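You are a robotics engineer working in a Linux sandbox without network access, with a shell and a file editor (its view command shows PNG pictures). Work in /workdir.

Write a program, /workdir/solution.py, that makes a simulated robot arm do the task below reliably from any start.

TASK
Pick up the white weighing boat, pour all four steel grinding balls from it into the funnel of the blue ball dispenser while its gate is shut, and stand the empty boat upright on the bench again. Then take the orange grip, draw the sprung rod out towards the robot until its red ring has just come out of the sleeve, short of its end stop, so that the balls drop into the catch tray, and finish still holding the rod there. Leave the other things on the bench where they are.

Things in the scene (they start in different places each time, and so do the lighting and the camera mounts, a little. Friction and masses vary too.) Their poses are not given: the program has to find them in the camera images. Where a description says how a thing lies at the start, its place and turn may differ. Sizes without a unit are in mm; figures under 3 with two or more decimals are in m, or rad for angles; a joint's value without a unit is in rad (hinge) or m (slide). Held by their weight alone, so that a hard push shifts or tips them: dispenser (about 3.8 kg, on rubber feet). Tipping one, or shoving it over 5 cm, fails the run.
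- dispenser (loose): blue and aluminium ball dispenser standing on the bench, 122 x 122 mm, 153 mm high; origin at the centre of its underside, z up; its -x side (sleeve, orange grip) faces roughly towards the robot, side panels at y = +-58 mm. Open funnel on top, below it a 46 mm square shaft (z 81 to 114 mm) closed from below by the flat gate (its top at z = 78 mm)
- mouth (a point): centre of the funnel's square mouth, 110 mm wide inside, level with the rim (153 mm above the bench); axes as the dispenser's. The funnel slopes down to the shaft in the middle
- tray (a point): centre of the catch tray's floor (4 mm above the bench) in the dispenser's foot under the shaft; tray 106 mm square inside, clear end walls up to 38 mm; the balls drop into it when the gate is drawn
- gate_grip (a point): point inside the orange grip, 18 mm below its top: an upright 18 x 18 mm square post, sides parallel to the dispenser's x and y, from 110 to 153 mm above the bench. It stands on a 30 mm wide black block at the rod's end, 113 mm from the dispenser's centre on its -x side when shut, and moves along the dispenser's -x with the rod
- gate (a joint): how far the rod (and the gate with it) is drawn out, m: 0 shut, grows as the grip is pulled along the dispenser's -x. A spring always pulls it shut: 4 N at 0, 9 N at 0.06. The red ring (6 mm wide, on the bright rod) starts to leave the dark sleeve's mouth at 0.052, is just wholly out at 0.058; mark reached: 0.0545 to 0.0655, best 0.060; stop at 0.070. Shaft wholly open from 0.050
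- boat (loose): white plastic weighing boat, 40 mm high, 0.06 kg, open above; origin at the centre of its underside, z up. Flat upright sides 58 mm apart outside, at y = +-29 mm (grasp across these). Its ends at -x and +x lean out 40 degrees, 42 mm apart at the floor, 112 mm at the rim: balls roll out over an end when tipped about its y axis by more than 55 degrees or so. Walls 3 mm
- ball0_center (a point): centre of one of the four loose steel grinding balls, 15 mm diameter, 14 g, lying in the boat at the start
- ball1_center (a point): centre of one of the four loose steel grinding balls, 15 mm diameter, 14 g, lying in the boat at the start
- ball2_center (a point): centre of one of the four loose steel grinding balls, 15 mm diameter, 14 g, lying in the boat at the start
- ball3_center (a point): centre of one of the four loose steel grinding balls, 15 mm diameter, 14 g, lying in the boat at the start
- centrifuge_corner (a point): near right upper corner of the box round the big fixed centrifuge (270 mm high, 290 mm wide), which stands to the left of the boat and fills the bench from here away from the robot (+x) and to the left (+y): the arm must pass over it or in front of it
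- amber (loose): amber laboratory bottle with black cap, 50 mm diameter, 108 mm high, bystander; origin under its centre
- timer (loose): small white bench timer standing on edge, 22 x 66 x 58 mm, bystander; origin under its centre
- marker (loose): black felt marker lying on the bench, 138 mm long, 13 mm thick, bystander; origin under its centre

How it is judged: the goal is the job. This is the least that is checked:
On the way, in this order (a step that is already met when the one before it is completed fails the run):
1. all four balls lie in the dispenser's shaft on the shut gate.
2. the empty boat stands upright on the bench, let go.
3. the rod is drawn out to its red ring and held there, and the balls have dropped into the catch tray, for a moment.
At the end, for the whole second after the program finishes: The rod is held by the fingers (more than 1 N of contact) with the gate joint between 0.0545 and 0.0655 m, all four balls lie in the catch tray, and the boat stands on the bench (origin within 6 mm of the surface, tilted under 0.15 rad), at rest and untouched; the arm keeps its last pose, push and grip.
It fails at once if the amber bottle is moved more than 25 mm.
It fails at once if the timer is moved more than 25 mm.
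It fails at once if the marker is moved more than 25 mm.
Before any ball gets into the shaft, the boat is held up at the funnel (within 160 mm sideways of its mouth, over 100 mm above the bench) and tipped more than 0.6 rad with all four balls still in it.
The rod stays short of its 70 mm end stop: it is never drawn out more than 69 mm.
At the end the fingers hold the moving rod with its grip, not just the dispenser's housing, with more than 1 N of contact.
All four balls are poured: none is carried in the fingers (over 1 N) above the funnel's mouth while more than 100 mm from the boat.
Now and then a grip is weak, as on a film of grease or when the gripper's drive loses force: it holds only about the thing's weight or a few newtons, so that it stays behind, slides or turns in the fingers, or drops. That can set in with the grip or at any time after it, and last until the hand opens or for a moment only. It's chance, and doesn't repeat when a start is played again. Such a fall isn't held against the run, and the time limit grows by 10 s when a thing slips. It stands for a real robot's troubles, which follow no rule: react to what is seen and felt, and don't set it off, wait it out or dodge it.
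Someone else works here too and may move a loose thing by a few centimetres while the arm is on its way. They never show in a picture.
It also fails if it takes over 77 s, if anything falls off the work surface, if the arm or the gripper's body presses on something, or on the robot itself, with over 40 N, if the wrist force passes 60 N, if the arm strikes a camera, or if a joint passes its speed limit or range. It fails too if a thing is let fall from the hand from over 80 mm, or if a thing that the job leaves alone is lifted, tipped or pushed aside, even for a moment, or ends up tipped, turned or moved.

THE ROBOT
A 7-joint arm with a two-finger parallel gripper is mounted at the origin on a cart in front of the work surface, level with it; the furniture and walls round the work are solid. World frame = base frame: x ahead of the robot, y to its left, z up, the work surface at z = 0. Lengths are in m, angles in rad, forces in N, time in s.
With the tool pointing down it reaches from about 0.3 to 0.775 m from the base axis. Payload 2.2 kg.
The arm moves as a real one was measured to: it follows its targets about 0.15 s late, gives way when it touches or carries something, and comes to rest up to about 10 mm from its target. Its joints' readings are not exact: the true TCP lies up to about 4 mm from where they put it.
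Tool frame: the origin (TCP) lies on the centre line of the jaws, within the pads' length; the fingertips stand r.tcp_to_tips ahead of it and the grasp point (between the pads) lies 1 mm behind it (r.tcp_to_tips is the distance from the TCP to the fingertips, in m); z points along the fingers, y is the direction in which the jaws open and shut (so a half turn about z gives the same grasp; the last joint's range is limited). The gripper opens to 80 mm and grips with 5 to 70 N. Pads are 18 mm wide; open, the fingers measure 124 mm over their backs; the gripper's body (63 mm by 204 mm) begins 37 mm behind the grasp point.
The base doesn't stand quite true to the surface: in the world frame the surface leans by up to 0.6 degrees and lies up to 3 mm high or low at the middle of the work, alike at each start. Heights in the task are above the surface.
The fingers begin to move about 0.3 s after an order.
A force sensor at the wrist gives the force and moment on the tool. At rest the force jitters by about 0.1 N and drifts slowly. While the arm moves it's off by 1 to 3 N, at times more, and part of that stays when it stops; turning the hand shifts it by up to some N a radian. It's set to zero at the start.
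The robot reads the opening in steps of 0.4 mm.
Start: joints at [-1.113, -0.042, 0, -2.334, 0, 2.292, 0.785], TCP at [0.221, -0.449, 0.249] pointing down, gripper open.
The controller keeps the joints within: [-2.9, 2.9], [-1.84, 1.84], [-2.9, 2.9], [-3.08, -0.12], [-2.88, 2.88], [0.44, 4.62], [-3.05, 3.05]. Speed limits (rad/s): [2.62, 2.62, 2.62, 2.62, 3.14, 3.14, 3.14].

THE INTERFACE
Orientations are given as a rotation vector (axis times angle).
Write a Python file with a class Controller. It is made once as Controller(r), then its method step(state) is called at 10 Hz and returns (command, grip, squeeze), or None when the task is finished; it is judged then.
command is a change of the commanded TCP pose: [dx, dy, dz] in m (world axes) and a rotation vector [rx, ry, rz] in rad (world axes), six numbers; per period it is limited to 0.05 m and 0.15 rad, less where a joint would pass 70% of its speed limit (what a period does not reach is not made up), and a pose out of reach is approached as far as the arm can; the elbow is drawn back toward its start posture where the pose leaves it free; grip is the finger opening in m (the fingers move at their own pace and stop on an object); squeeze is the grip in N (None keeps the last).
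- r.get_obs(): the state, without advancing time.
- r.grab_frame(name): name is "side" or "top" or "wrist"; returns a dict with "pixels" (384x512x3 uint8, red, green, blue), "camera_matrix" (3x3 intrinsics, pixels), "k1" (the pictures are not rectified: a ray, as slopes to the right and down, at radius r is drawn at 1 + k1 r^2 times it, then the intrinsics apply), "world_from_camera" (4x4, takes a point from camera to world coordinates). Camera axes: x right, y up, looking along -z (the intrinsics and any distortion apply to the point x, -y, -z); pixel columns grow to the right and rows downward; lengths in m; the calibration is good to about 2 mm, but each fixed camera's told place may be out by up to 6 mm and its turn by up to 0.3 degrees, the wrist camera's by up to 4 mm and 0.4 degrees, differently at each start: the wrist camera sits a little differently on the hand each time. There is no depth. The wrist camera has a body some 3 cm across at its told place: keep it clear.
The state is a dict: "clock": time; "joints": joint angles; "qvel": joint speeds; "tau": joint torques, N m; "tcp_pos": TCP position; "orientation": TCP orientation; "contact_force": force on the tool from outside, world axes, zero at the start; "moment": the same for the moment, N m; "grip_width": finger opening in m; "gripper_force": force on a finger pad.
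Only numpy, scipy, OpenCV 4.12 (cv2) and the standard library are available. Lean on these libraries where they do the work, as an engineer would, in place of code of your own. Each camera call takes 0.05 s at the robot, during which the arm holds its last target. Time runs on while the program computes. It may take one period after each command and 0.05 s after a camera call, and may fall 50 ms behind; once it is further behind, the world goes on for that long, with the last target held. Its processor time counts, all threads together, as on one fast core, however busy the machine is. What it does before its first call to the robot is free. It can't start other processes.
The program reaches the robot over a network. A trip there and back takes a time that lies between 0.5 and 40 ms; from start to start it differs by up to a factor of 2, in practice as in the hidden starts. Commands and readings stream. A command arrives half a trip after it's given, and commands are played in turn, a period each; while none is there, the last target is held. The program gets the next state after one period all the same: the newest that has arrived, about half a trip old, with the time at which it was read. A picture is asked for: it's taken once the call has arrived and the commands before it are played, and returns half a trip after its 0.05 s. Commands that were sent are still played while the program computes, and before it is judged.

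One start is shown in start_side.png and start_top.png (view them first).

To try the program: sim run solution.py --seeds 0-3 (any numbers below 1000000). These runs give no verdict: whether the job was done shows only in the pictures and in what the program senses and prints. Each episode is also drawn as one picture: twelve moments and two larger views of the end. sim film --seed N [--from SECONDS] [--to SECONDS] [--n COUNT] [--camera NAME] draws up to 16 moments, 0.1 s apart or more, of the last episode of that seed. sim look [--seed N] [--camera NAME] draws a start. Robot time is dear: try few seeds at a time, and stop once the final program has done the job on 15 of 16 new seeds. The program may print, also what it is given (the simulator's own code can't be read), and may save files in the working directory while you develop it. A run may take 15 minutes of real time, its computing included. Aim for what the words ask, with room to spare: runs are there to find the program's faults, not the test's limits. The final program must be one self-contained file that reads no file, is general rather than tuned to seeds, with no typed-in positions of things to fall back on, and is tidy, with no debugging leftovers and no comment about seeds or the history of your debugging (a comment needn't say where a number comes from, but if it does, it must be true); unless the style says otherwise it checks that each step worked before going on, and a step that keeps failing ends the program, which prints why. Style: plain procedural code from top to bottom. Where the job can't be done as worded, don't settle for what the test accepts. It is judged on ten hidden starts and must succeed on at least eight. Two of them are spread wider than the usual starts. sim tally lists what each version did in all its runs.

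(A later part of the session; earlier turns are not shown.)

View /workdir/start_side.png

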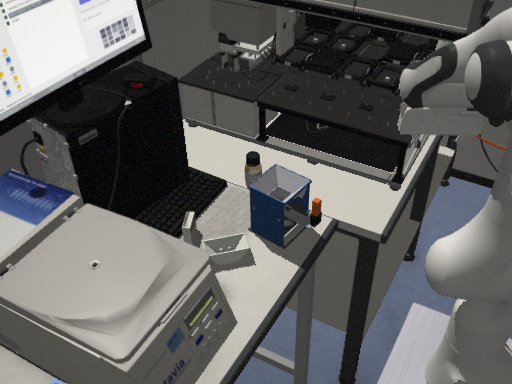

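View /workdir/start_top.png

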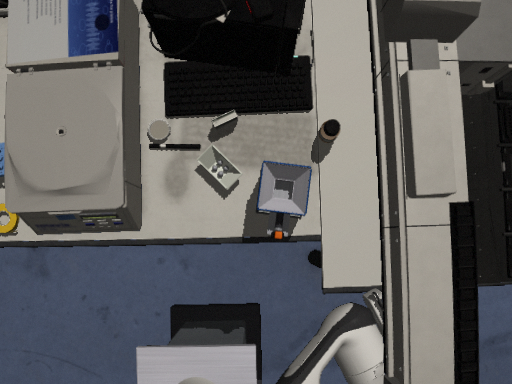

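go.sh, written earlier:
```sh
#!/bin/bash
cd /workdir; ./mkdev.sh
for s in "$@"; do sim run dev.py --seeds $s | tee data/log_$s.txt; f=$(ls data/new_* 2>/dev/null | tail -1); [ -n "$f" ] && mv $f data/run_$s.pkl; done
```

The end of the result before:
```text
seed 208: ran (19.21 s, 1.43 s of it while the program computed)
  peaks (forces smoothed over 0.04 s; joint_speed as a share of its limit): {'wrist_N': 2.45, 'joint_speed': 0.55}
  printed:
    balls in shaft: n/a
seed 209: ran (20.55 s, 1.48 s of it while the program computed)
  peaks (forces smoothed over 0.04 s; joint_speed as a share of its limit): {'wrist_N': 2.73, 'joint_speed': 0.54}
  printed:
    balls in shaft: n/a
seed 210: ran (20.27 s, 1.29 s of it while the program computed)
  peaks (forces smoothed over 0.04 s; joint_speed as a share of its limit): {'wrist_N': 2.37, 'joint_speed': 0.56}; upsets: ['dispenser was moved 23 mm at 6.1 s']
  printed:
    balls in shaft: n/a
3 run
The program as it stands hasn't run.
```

```bash
cd /workdir && sim tally | tail -3
```

```text
version 12, pour_only.py: 3 runs, on seeds 208-210; peak wrist force 6 N, highest fall 87 mm, largest shift of a thing to be left alone 0 mm
version 13, pour_only.py: 3 runs, on seeds 208-210; peak wrist force 3 N, highest fall 43 mm, largest shift of a thing to be left alone 0 mm
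The program as it stands hasn't run.
```

```bash
cd /workdir && sim run solution.py --seeds 300-307 | grep -v drawn; sim tally | tail -1
```

```text
seed 300: ran (55.0 s, 2.21 s of it while the program computed)
  peaks (forces smoothed over 0.04 s; joint_speed as a share of its limit): {'wrist_N': 9.23, 'joint_speed': 0.54}; upsets: ['dispenser was moved 15 mm at 6.5 s']
  printed:
    Done: the rod is held at its mark.
seed 301: ran (39.71 s, 1.68 s of it while the program computed)
  peaks (forces smoothed over 0.04 s; joint_speed as a share of its limit): {'wrist_N': 9.87, 'joint_speed': 0.69}; upsets: ['dispenser was moved 23 mm at 6.6 s']
  printed:
    Done: the rod is held at its mark.
seed 302: ran (50.72 s, 2.22 s of it while the program computed)
  peaks (forces smoothed over 0.04 s; joint_speed as a share of its limit): {'wrist_N': 9.64, 'joint_speed': 0.57}; upsets: ['dispenser was moved 35 mm at 3.5 s']
  printed:
    Done: the rod is held at its mark.
seed 303: ran (53.9 s, 2.18 s of it while the program computed)
  peaks (forces smoothed over 0.04 s; joint_speed as a share of its limit): {'wrist_N': 9.59, 'joint_speed': 0.55}
  printed:
    Done: the rod is held at its mark.
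seed 304: ran (42.1 s, 1.71 s of it while the program computed)
  peaks (forces smoothed over 0.04 s; joint_speed as a share of its limit): {'wrist_N': 9.43, 'joint_speed': 0.58}
  printed:
    Done: the rod is held at its mark.
seed 305: ran (47.91 s, 2.23 s of it while the program computed)
  peaks (forces smoothed over 0.04 s; joint_speed as a share of its limit): {'wrist_N': 9.36, 'joint_speed': 0.59}; upsets: ['dispenser was moved 32 mm at 2.7 s']
  printed:
    Done: the rod is held at its mark.
seed 306: ran (38.38 s, 1.59 s of it while the program computed)
  peaks (forces smoothed over 0.04 s; joint_speed as a share of its limit): {'wrist_N': 9.91, 'joint_speed': 0.57}; upsets: ['dispenser was moved 31 mm at 2.7 s']
  printed:
    Done: the rod is held at its mark.
seed 307: ran (40.28 s, 1.62 s of it while the program computed)
  peaks (forces smoothed over 0.04 s; joint_speed as a share of its limit): {'wrist_N': 9.55, 'joint_speed': 0.55}
  printed:
    Done: the rod is held at its mark.
8 run
version 14, solution.py as it stands: 8 runs, on seeds 300-307; peak wrist force 10 N, highest fall 73 mm, largest shift of a thing to be left alone 0 mm
```

```bash
cd /workdir && sim run solution.py --seeds 308-315 | grep -v drawn; sim tally | tail -1; python - <<'E'
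import cv2,glob,numpy as np
tiles=[]
for s in range(300,316):
    im=cv2.imread(sorted(glob.glob(f'pics/film_*_{s}.png'))[-1])
    w=cv2.resize(im[900:1060,220:560],(400,188)); t=cv2.resize(im[800:975,770:1010],(400,292),interpolation=cv2.INTER_CUBIC)
    x=np.vstack([t,w]); cv2.putText(x,str(s),(5,20),0,0.7,(0,255,255),2); tiles.append(x)
for k in range(2):
    T=tiles[8*k:8*k+8]
    cv2.imwrite(f'end{k}.png',np.vstack([np.hstack(T[:4]),np.hstack(T[4:])]))
E
```

View /workdir/end0.png

View /workdir/end1.png

```text
seed 308: ran (46.65 s, 2.12 s of it while the program computed)
  peaks (forces smoothed over 0.04 s; joint_speed as a share of its limit): {'wrist_N': 9.43, 'joint_speed': 0.54}; upsets: ['dispenser was moved 21 mm at 4.8 s']
  printed:
    Done: the rod is held at its mark.
seed 309: ran (57.42 s, 2.79 s of it while the program computed)
  peaks (forces smoothed over 0.04 s; joint_speed as a share of its limit): {'wrist_N': 9.47, 'joint_speed': 0.6}
  printed:
    The grip on the boat is unsound; putting it down.
    Done: the rod is held at its mark.
seed 310: ran (38.03 s, 1.68 s of it while the program computed)
  peaks (forces smoothed over 0.04 s; joint_speed as a share of its limit): {'wrist_N': 9.52, 'joint_speed': 0.55}
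  printed:
    Done: the rod is held at its mark.
seed 311: ran (38.91 s, 1.65 s of it while the program computed)
  peaks (forces smoothed over 0.04 s; joint_speed as a share of its limit): {'wrist_N': 9.36, 'joint_speed': 0.54}
  printed:
    Done: the rod is held at its mark.
seed 312: ran (45.31 s, 2.81 s of it while the program computed)
  peaks (forces smoothed over 0.04 s; joint_speed as a share of its limit): {'wrist_N': 10.0, 'joint_speed': 0.61}; upsets: ['dispenser was moved 31 mm at 6.4 s']
  printed:
    Done: the rod is held at its mark.
seed 313: ran (49.48 s, 2.22 s of it while the program computed)
  peaks (forces smoothed over 0.04 s; joint_speed as a share of its limit): {'wrist_N': 9.42, 'joint_speed': 0.57}; upsets: ['dispenser was moved 16 mm at 2.9 s']
  printed:
    Done: the rod is held at its mark.
seed 314: ran (48.84 s, 3.93 s of it while the program computed)
  peaks (forces smoothed over 0.04 s; joint_speed as a share of its limit): {'wrist_N': 2.17, 'joint_speed': 0.58}; upsets: ['dispenser was moved 18 mm at 5.3 s']
  printed:
    Stopped: the boat is not standing upright on the bench
seed 315: ran (57.83 s, 2.85 s of it while the program computed)
  peaks (forces smoothed over 0.04 s; joint_speed as a share of its limit): {'wrist_N': 9.5, 'joint_speed': 0.55}
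  printed:
    The grip on the boat is unsound; putting it down.
    Done: the rod is held at its mark.
8 run
version 14, solution.py as it stands: 16 runs, on seeds 300-315; peak wrist force 10 N, highest fall 73 mm, largest shift of a thing to be left alone 0 mm
```

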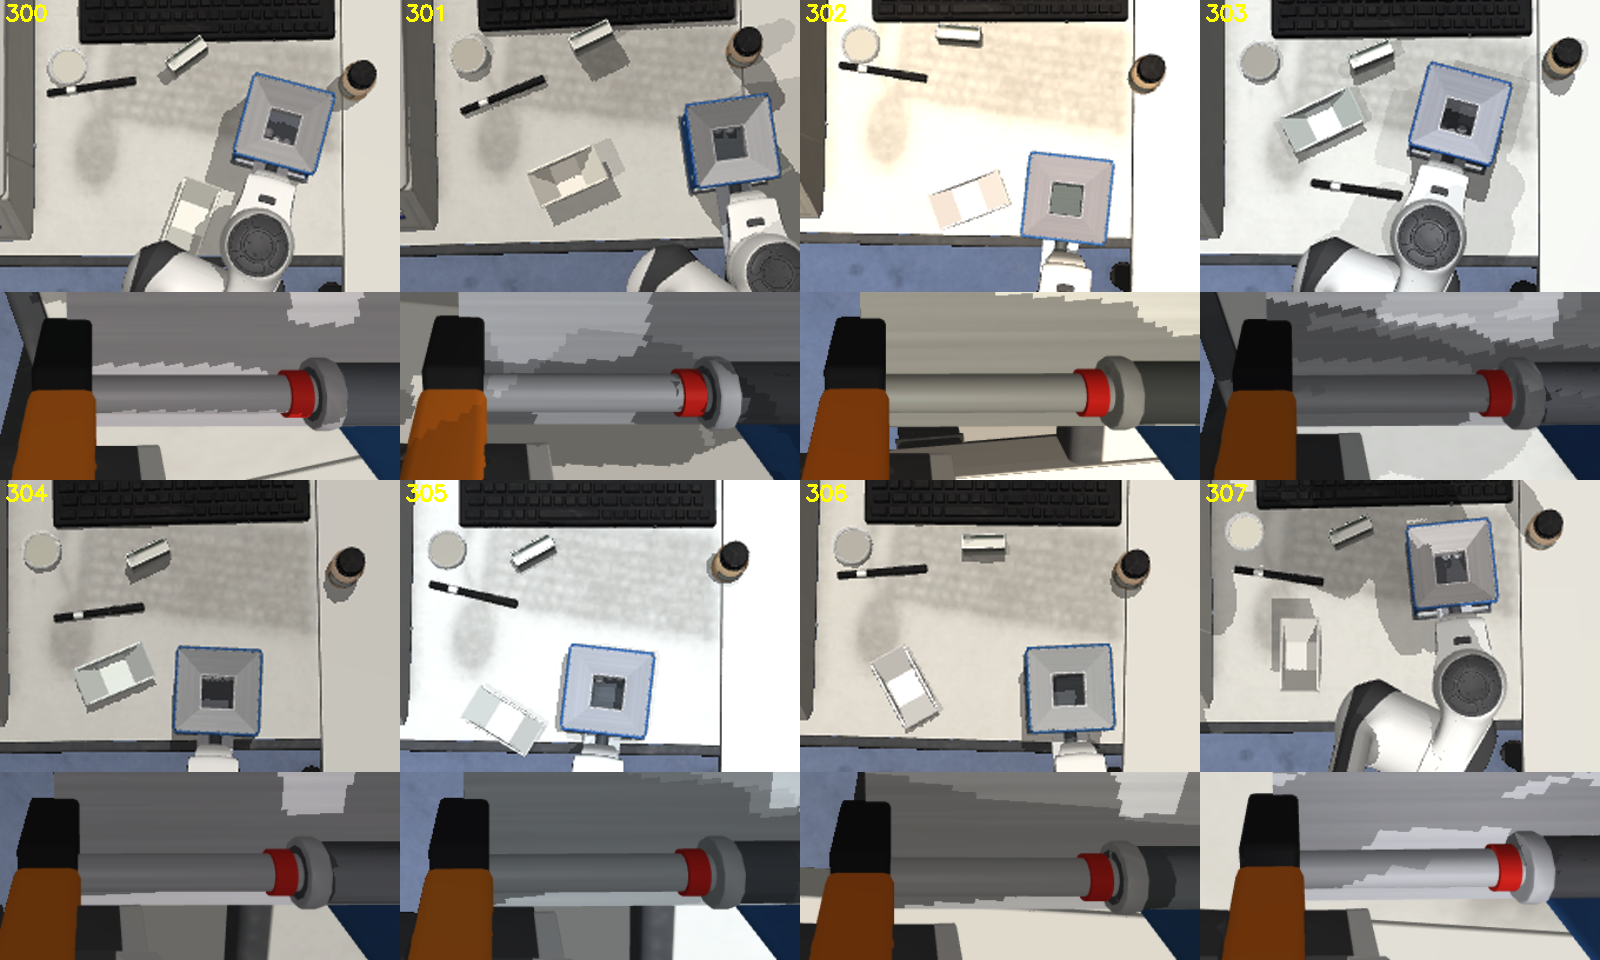

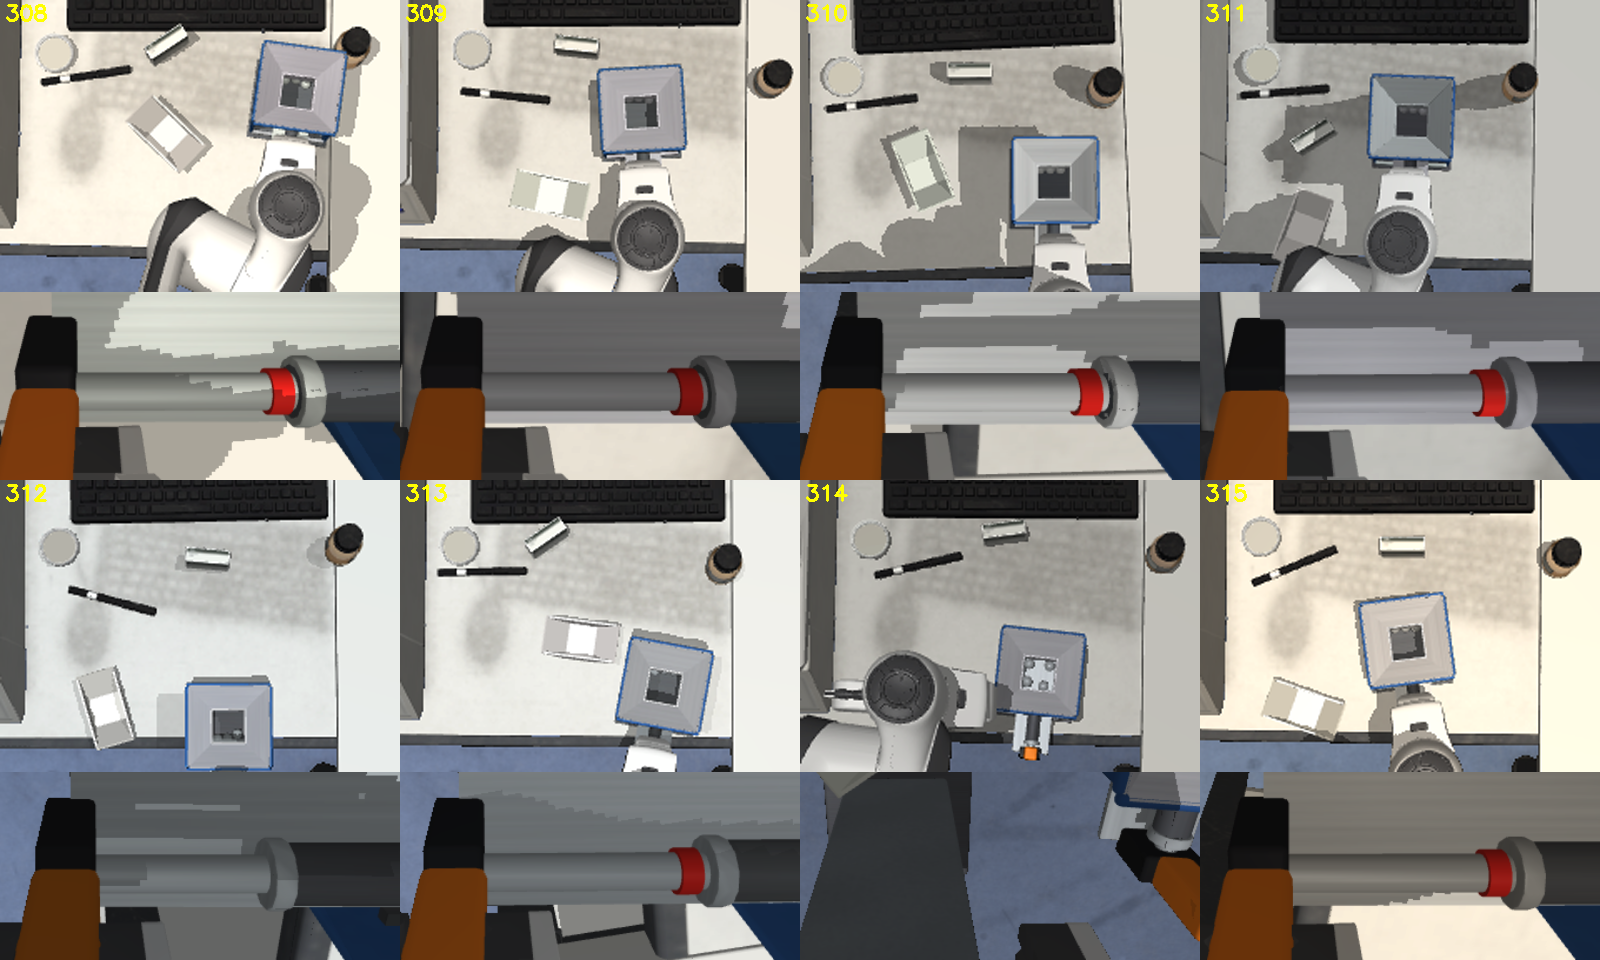

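```bash
cd /workdir && sim film --seed 312 --from 36 --to 46 --n 16 --camera wrist; sim film --seed 314 --from 33 --to 49 --n 16 --camera wrist; ls pics/film_*_31[24].png
```

```text
picture: /workdir/pics/part_21_312.png
picture: /workdir/pics/part_22_314.png
pics/film_65_312.png
pics/film_65_314.png
```

View /workdir/pics/part_21_312.png

View /workdir/pics/film_65_312.png

View /workdir/pics/part_22_314.png

View /workdir/pics/film_65_314.png

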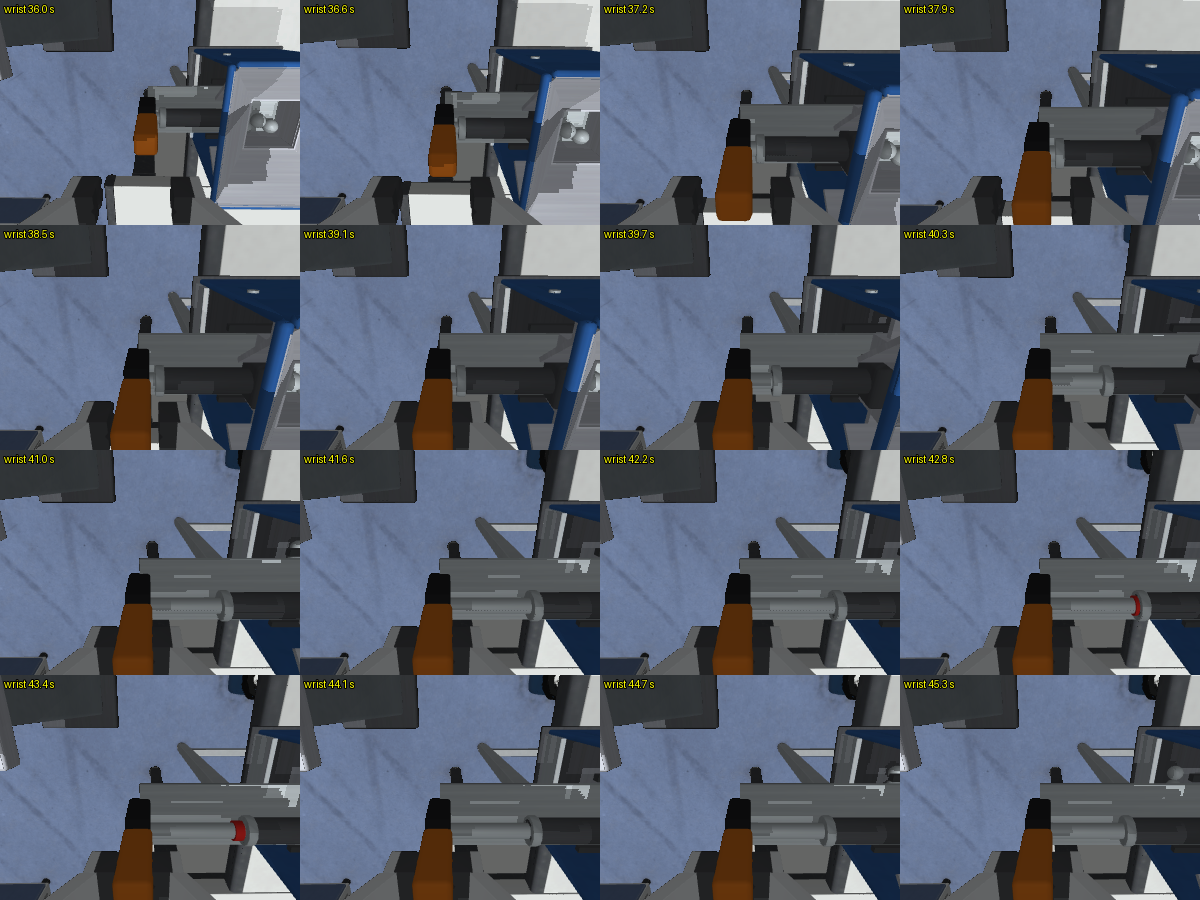

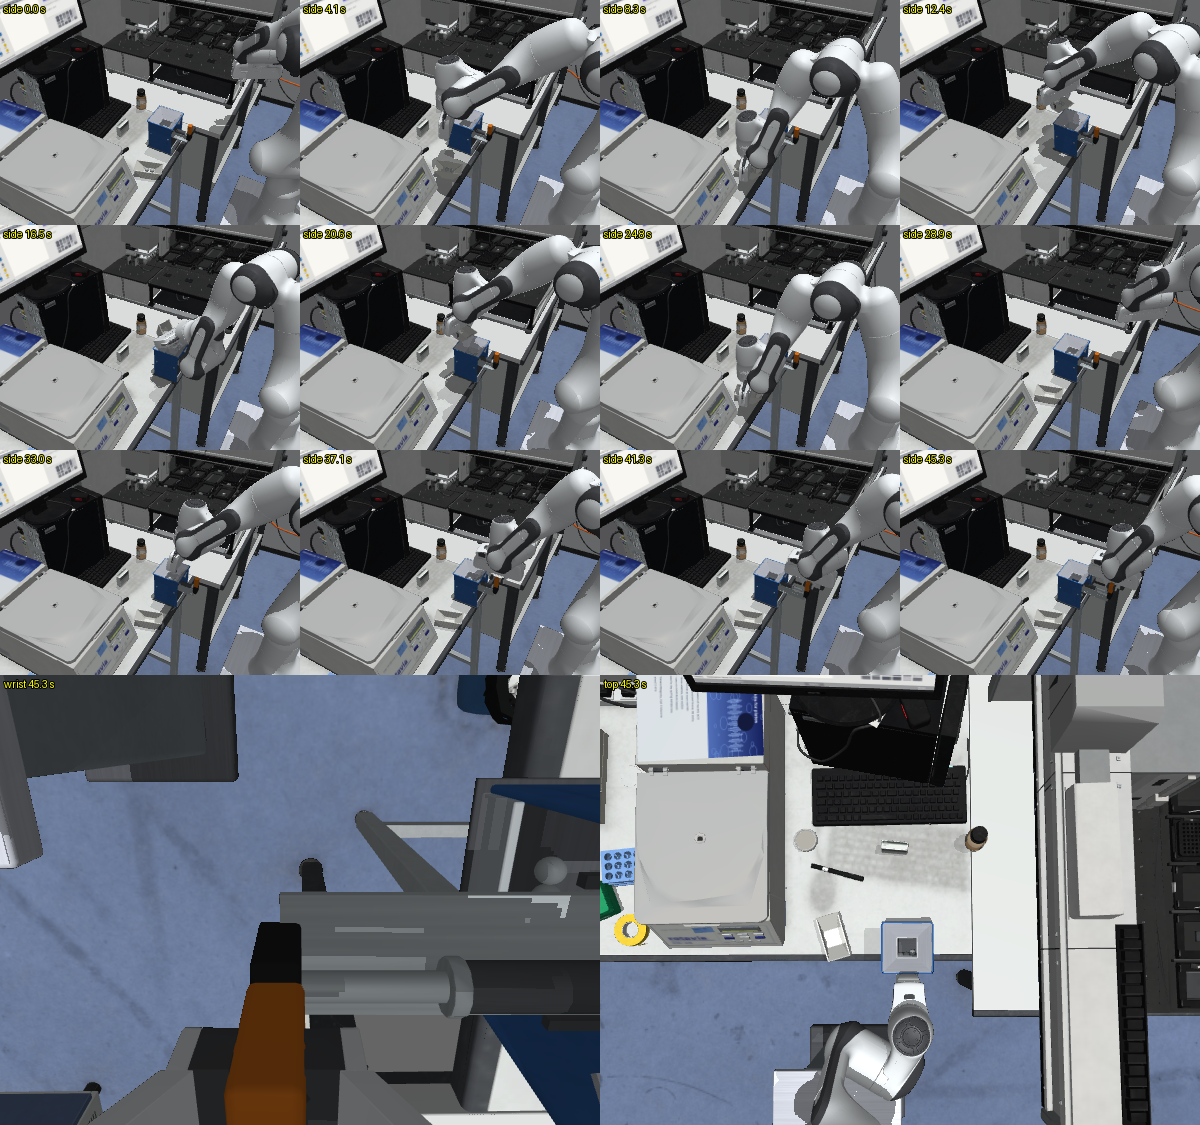

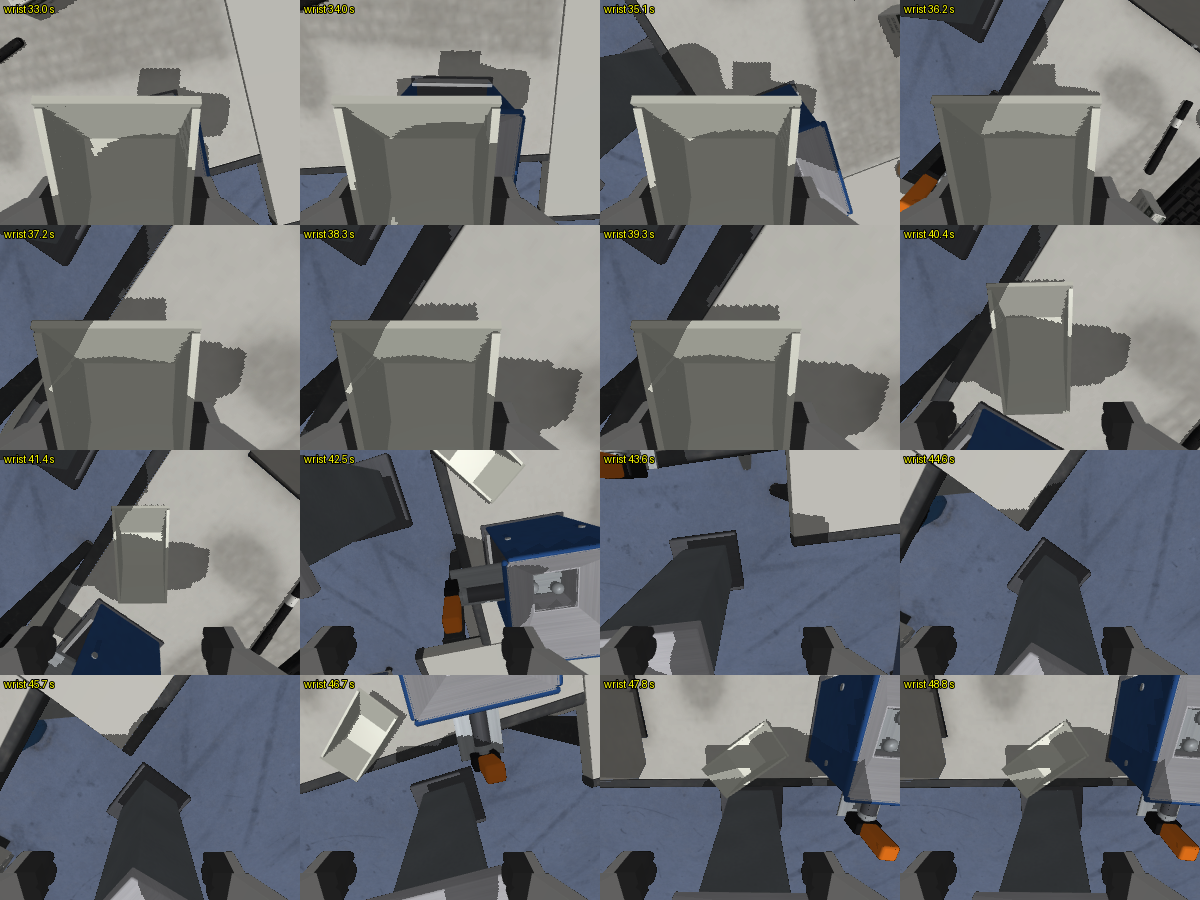

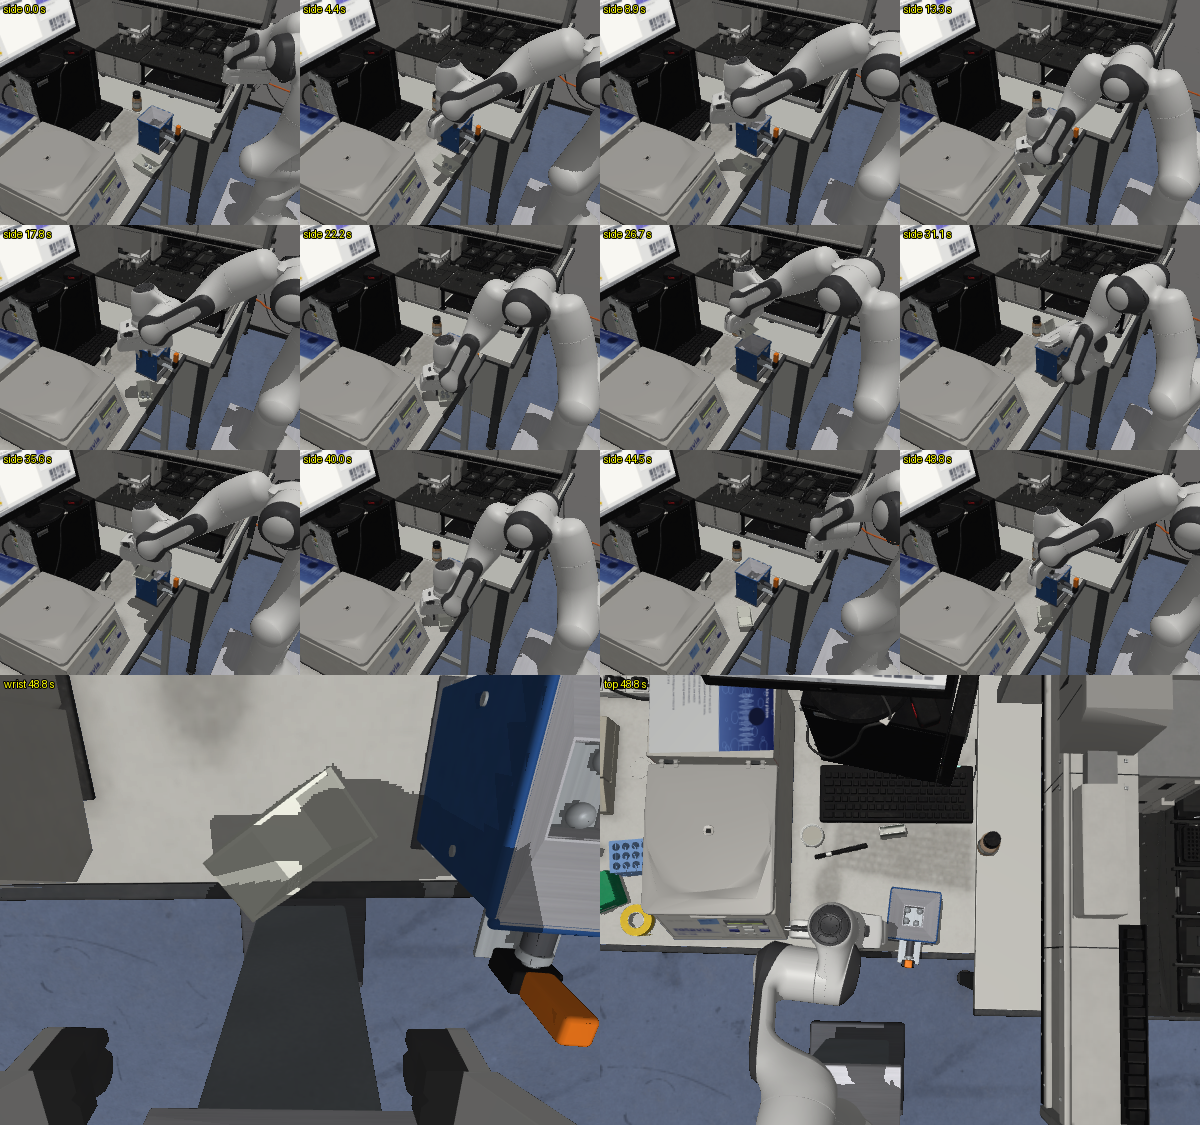

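```bash
cd /workdir && ./go.sh 312 314 | grep -v "drawn\|1 run"; grep -h refine data/log_1*.txt | awk '{print $NF}' | sort -n | tr '\n' ' '
```

```text
seed 312: ran (40.53 s, 2.3 s of it while the program computed)
  peaks (forces smoothed over 0.04 s; joint_speed as a share of its limit): {'wrist_N': 11.32, 'joint_speed': 0.65}; upsets: ['dispenser was moved 31 mm at 6.7 s']
  printed:
      refine 4.0 [0.4829 0.0084 0.0036 0.3118] 0.58
      refine 5.7 [0.4827 0.0082 0.0032 0.31  ] 0.66
    The boat has slipped 4 mm in the jaws.
      dispenser_moved 12.0 MOVED
      dispenser_moved 14.6 MOVED
    The boat has slipped 2 mm in the jaws.
      refine 26.8 [0.4832 0.0056 0.0034 0.2947] 0.66
      count_balls 26.8 0
      refine 28.7 [ 0.4719 -0.1766  0.004   0.0063] 0.62
      count_balls 28.7 4
      post_offset 31.2 [0.004  0.0034]
      ring_showing 37.1 0.0
      ring_showing 37.8 0.0022
      ring_showing 38.6 0.0064
    Done: the rod is held at its mark.
seed 314: ran (50.0 s, 5.09 s of it while the program computed)
  peaks (forces smoothed over 0.04 s; joint_speed as a share of its limit): {'wrist_N': 2.19, 'joint_speed': 0.58}; upsets: ['dispenser was moved 18 mm at 5.5 s']
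  printed:
      plan_slide 2.1 [-0.022   0.0275  0.031   0.      0.    ] [ 0.      0.      0.     -0.5236] 0.0179
      refine 4.0 [ 0.4779 -0.0336  0.0056 -0.1682] 0.55
      plan_slide 4.0 [-0.022   0.0275  0.031   0.      0.    ] [ 0.      0.      0.     -0.5236] 0.0179
      refine 5.7 [ 0.478  -0.0339  0.0048 -0.1705] 0.65
      dispenser_moved 5.7 MOVED
      plan_slide 5.7 [0.022  0.0275 0.031  2.3562 0.    ] [ 0.      0.02    0.     -0.7854] 0.0194
      refine 9.1 [ 0.476  -0.0347  0.0029 -0.1726] 0.48
      plan_slide 9.1 [0.022  0.0275 0.031  2.3562 0.    ] [ 0.      0.02    0.     -0.7854] 0.0197
      refine 10.8 [ 0.4761 -0.0348  0.0045 -0.1673] 0.55
      refine 17.7 [ 0.4764 -0.0179  0.0042 -0.9578] 0.54
      refine 19.3 [ 0.4765 -0.0184  0.0047 -0.9566] 0.62
      refine 41.6 [0.5693 0.0408 0.0008 3.0606] 0.20
      refine 48.3 [ 0.5598  0.0417  0.0023 -1.5673] 0.10
    Stopped: the boat is not standing upright on the bench
0.53 0.57 0.58 0.58 0.61 0.61 0.62 0.63 0.65 0.65 0.67 0.68 0.68 0.68 0.69 0.69 0.71 0.71 0.74 0.74
```

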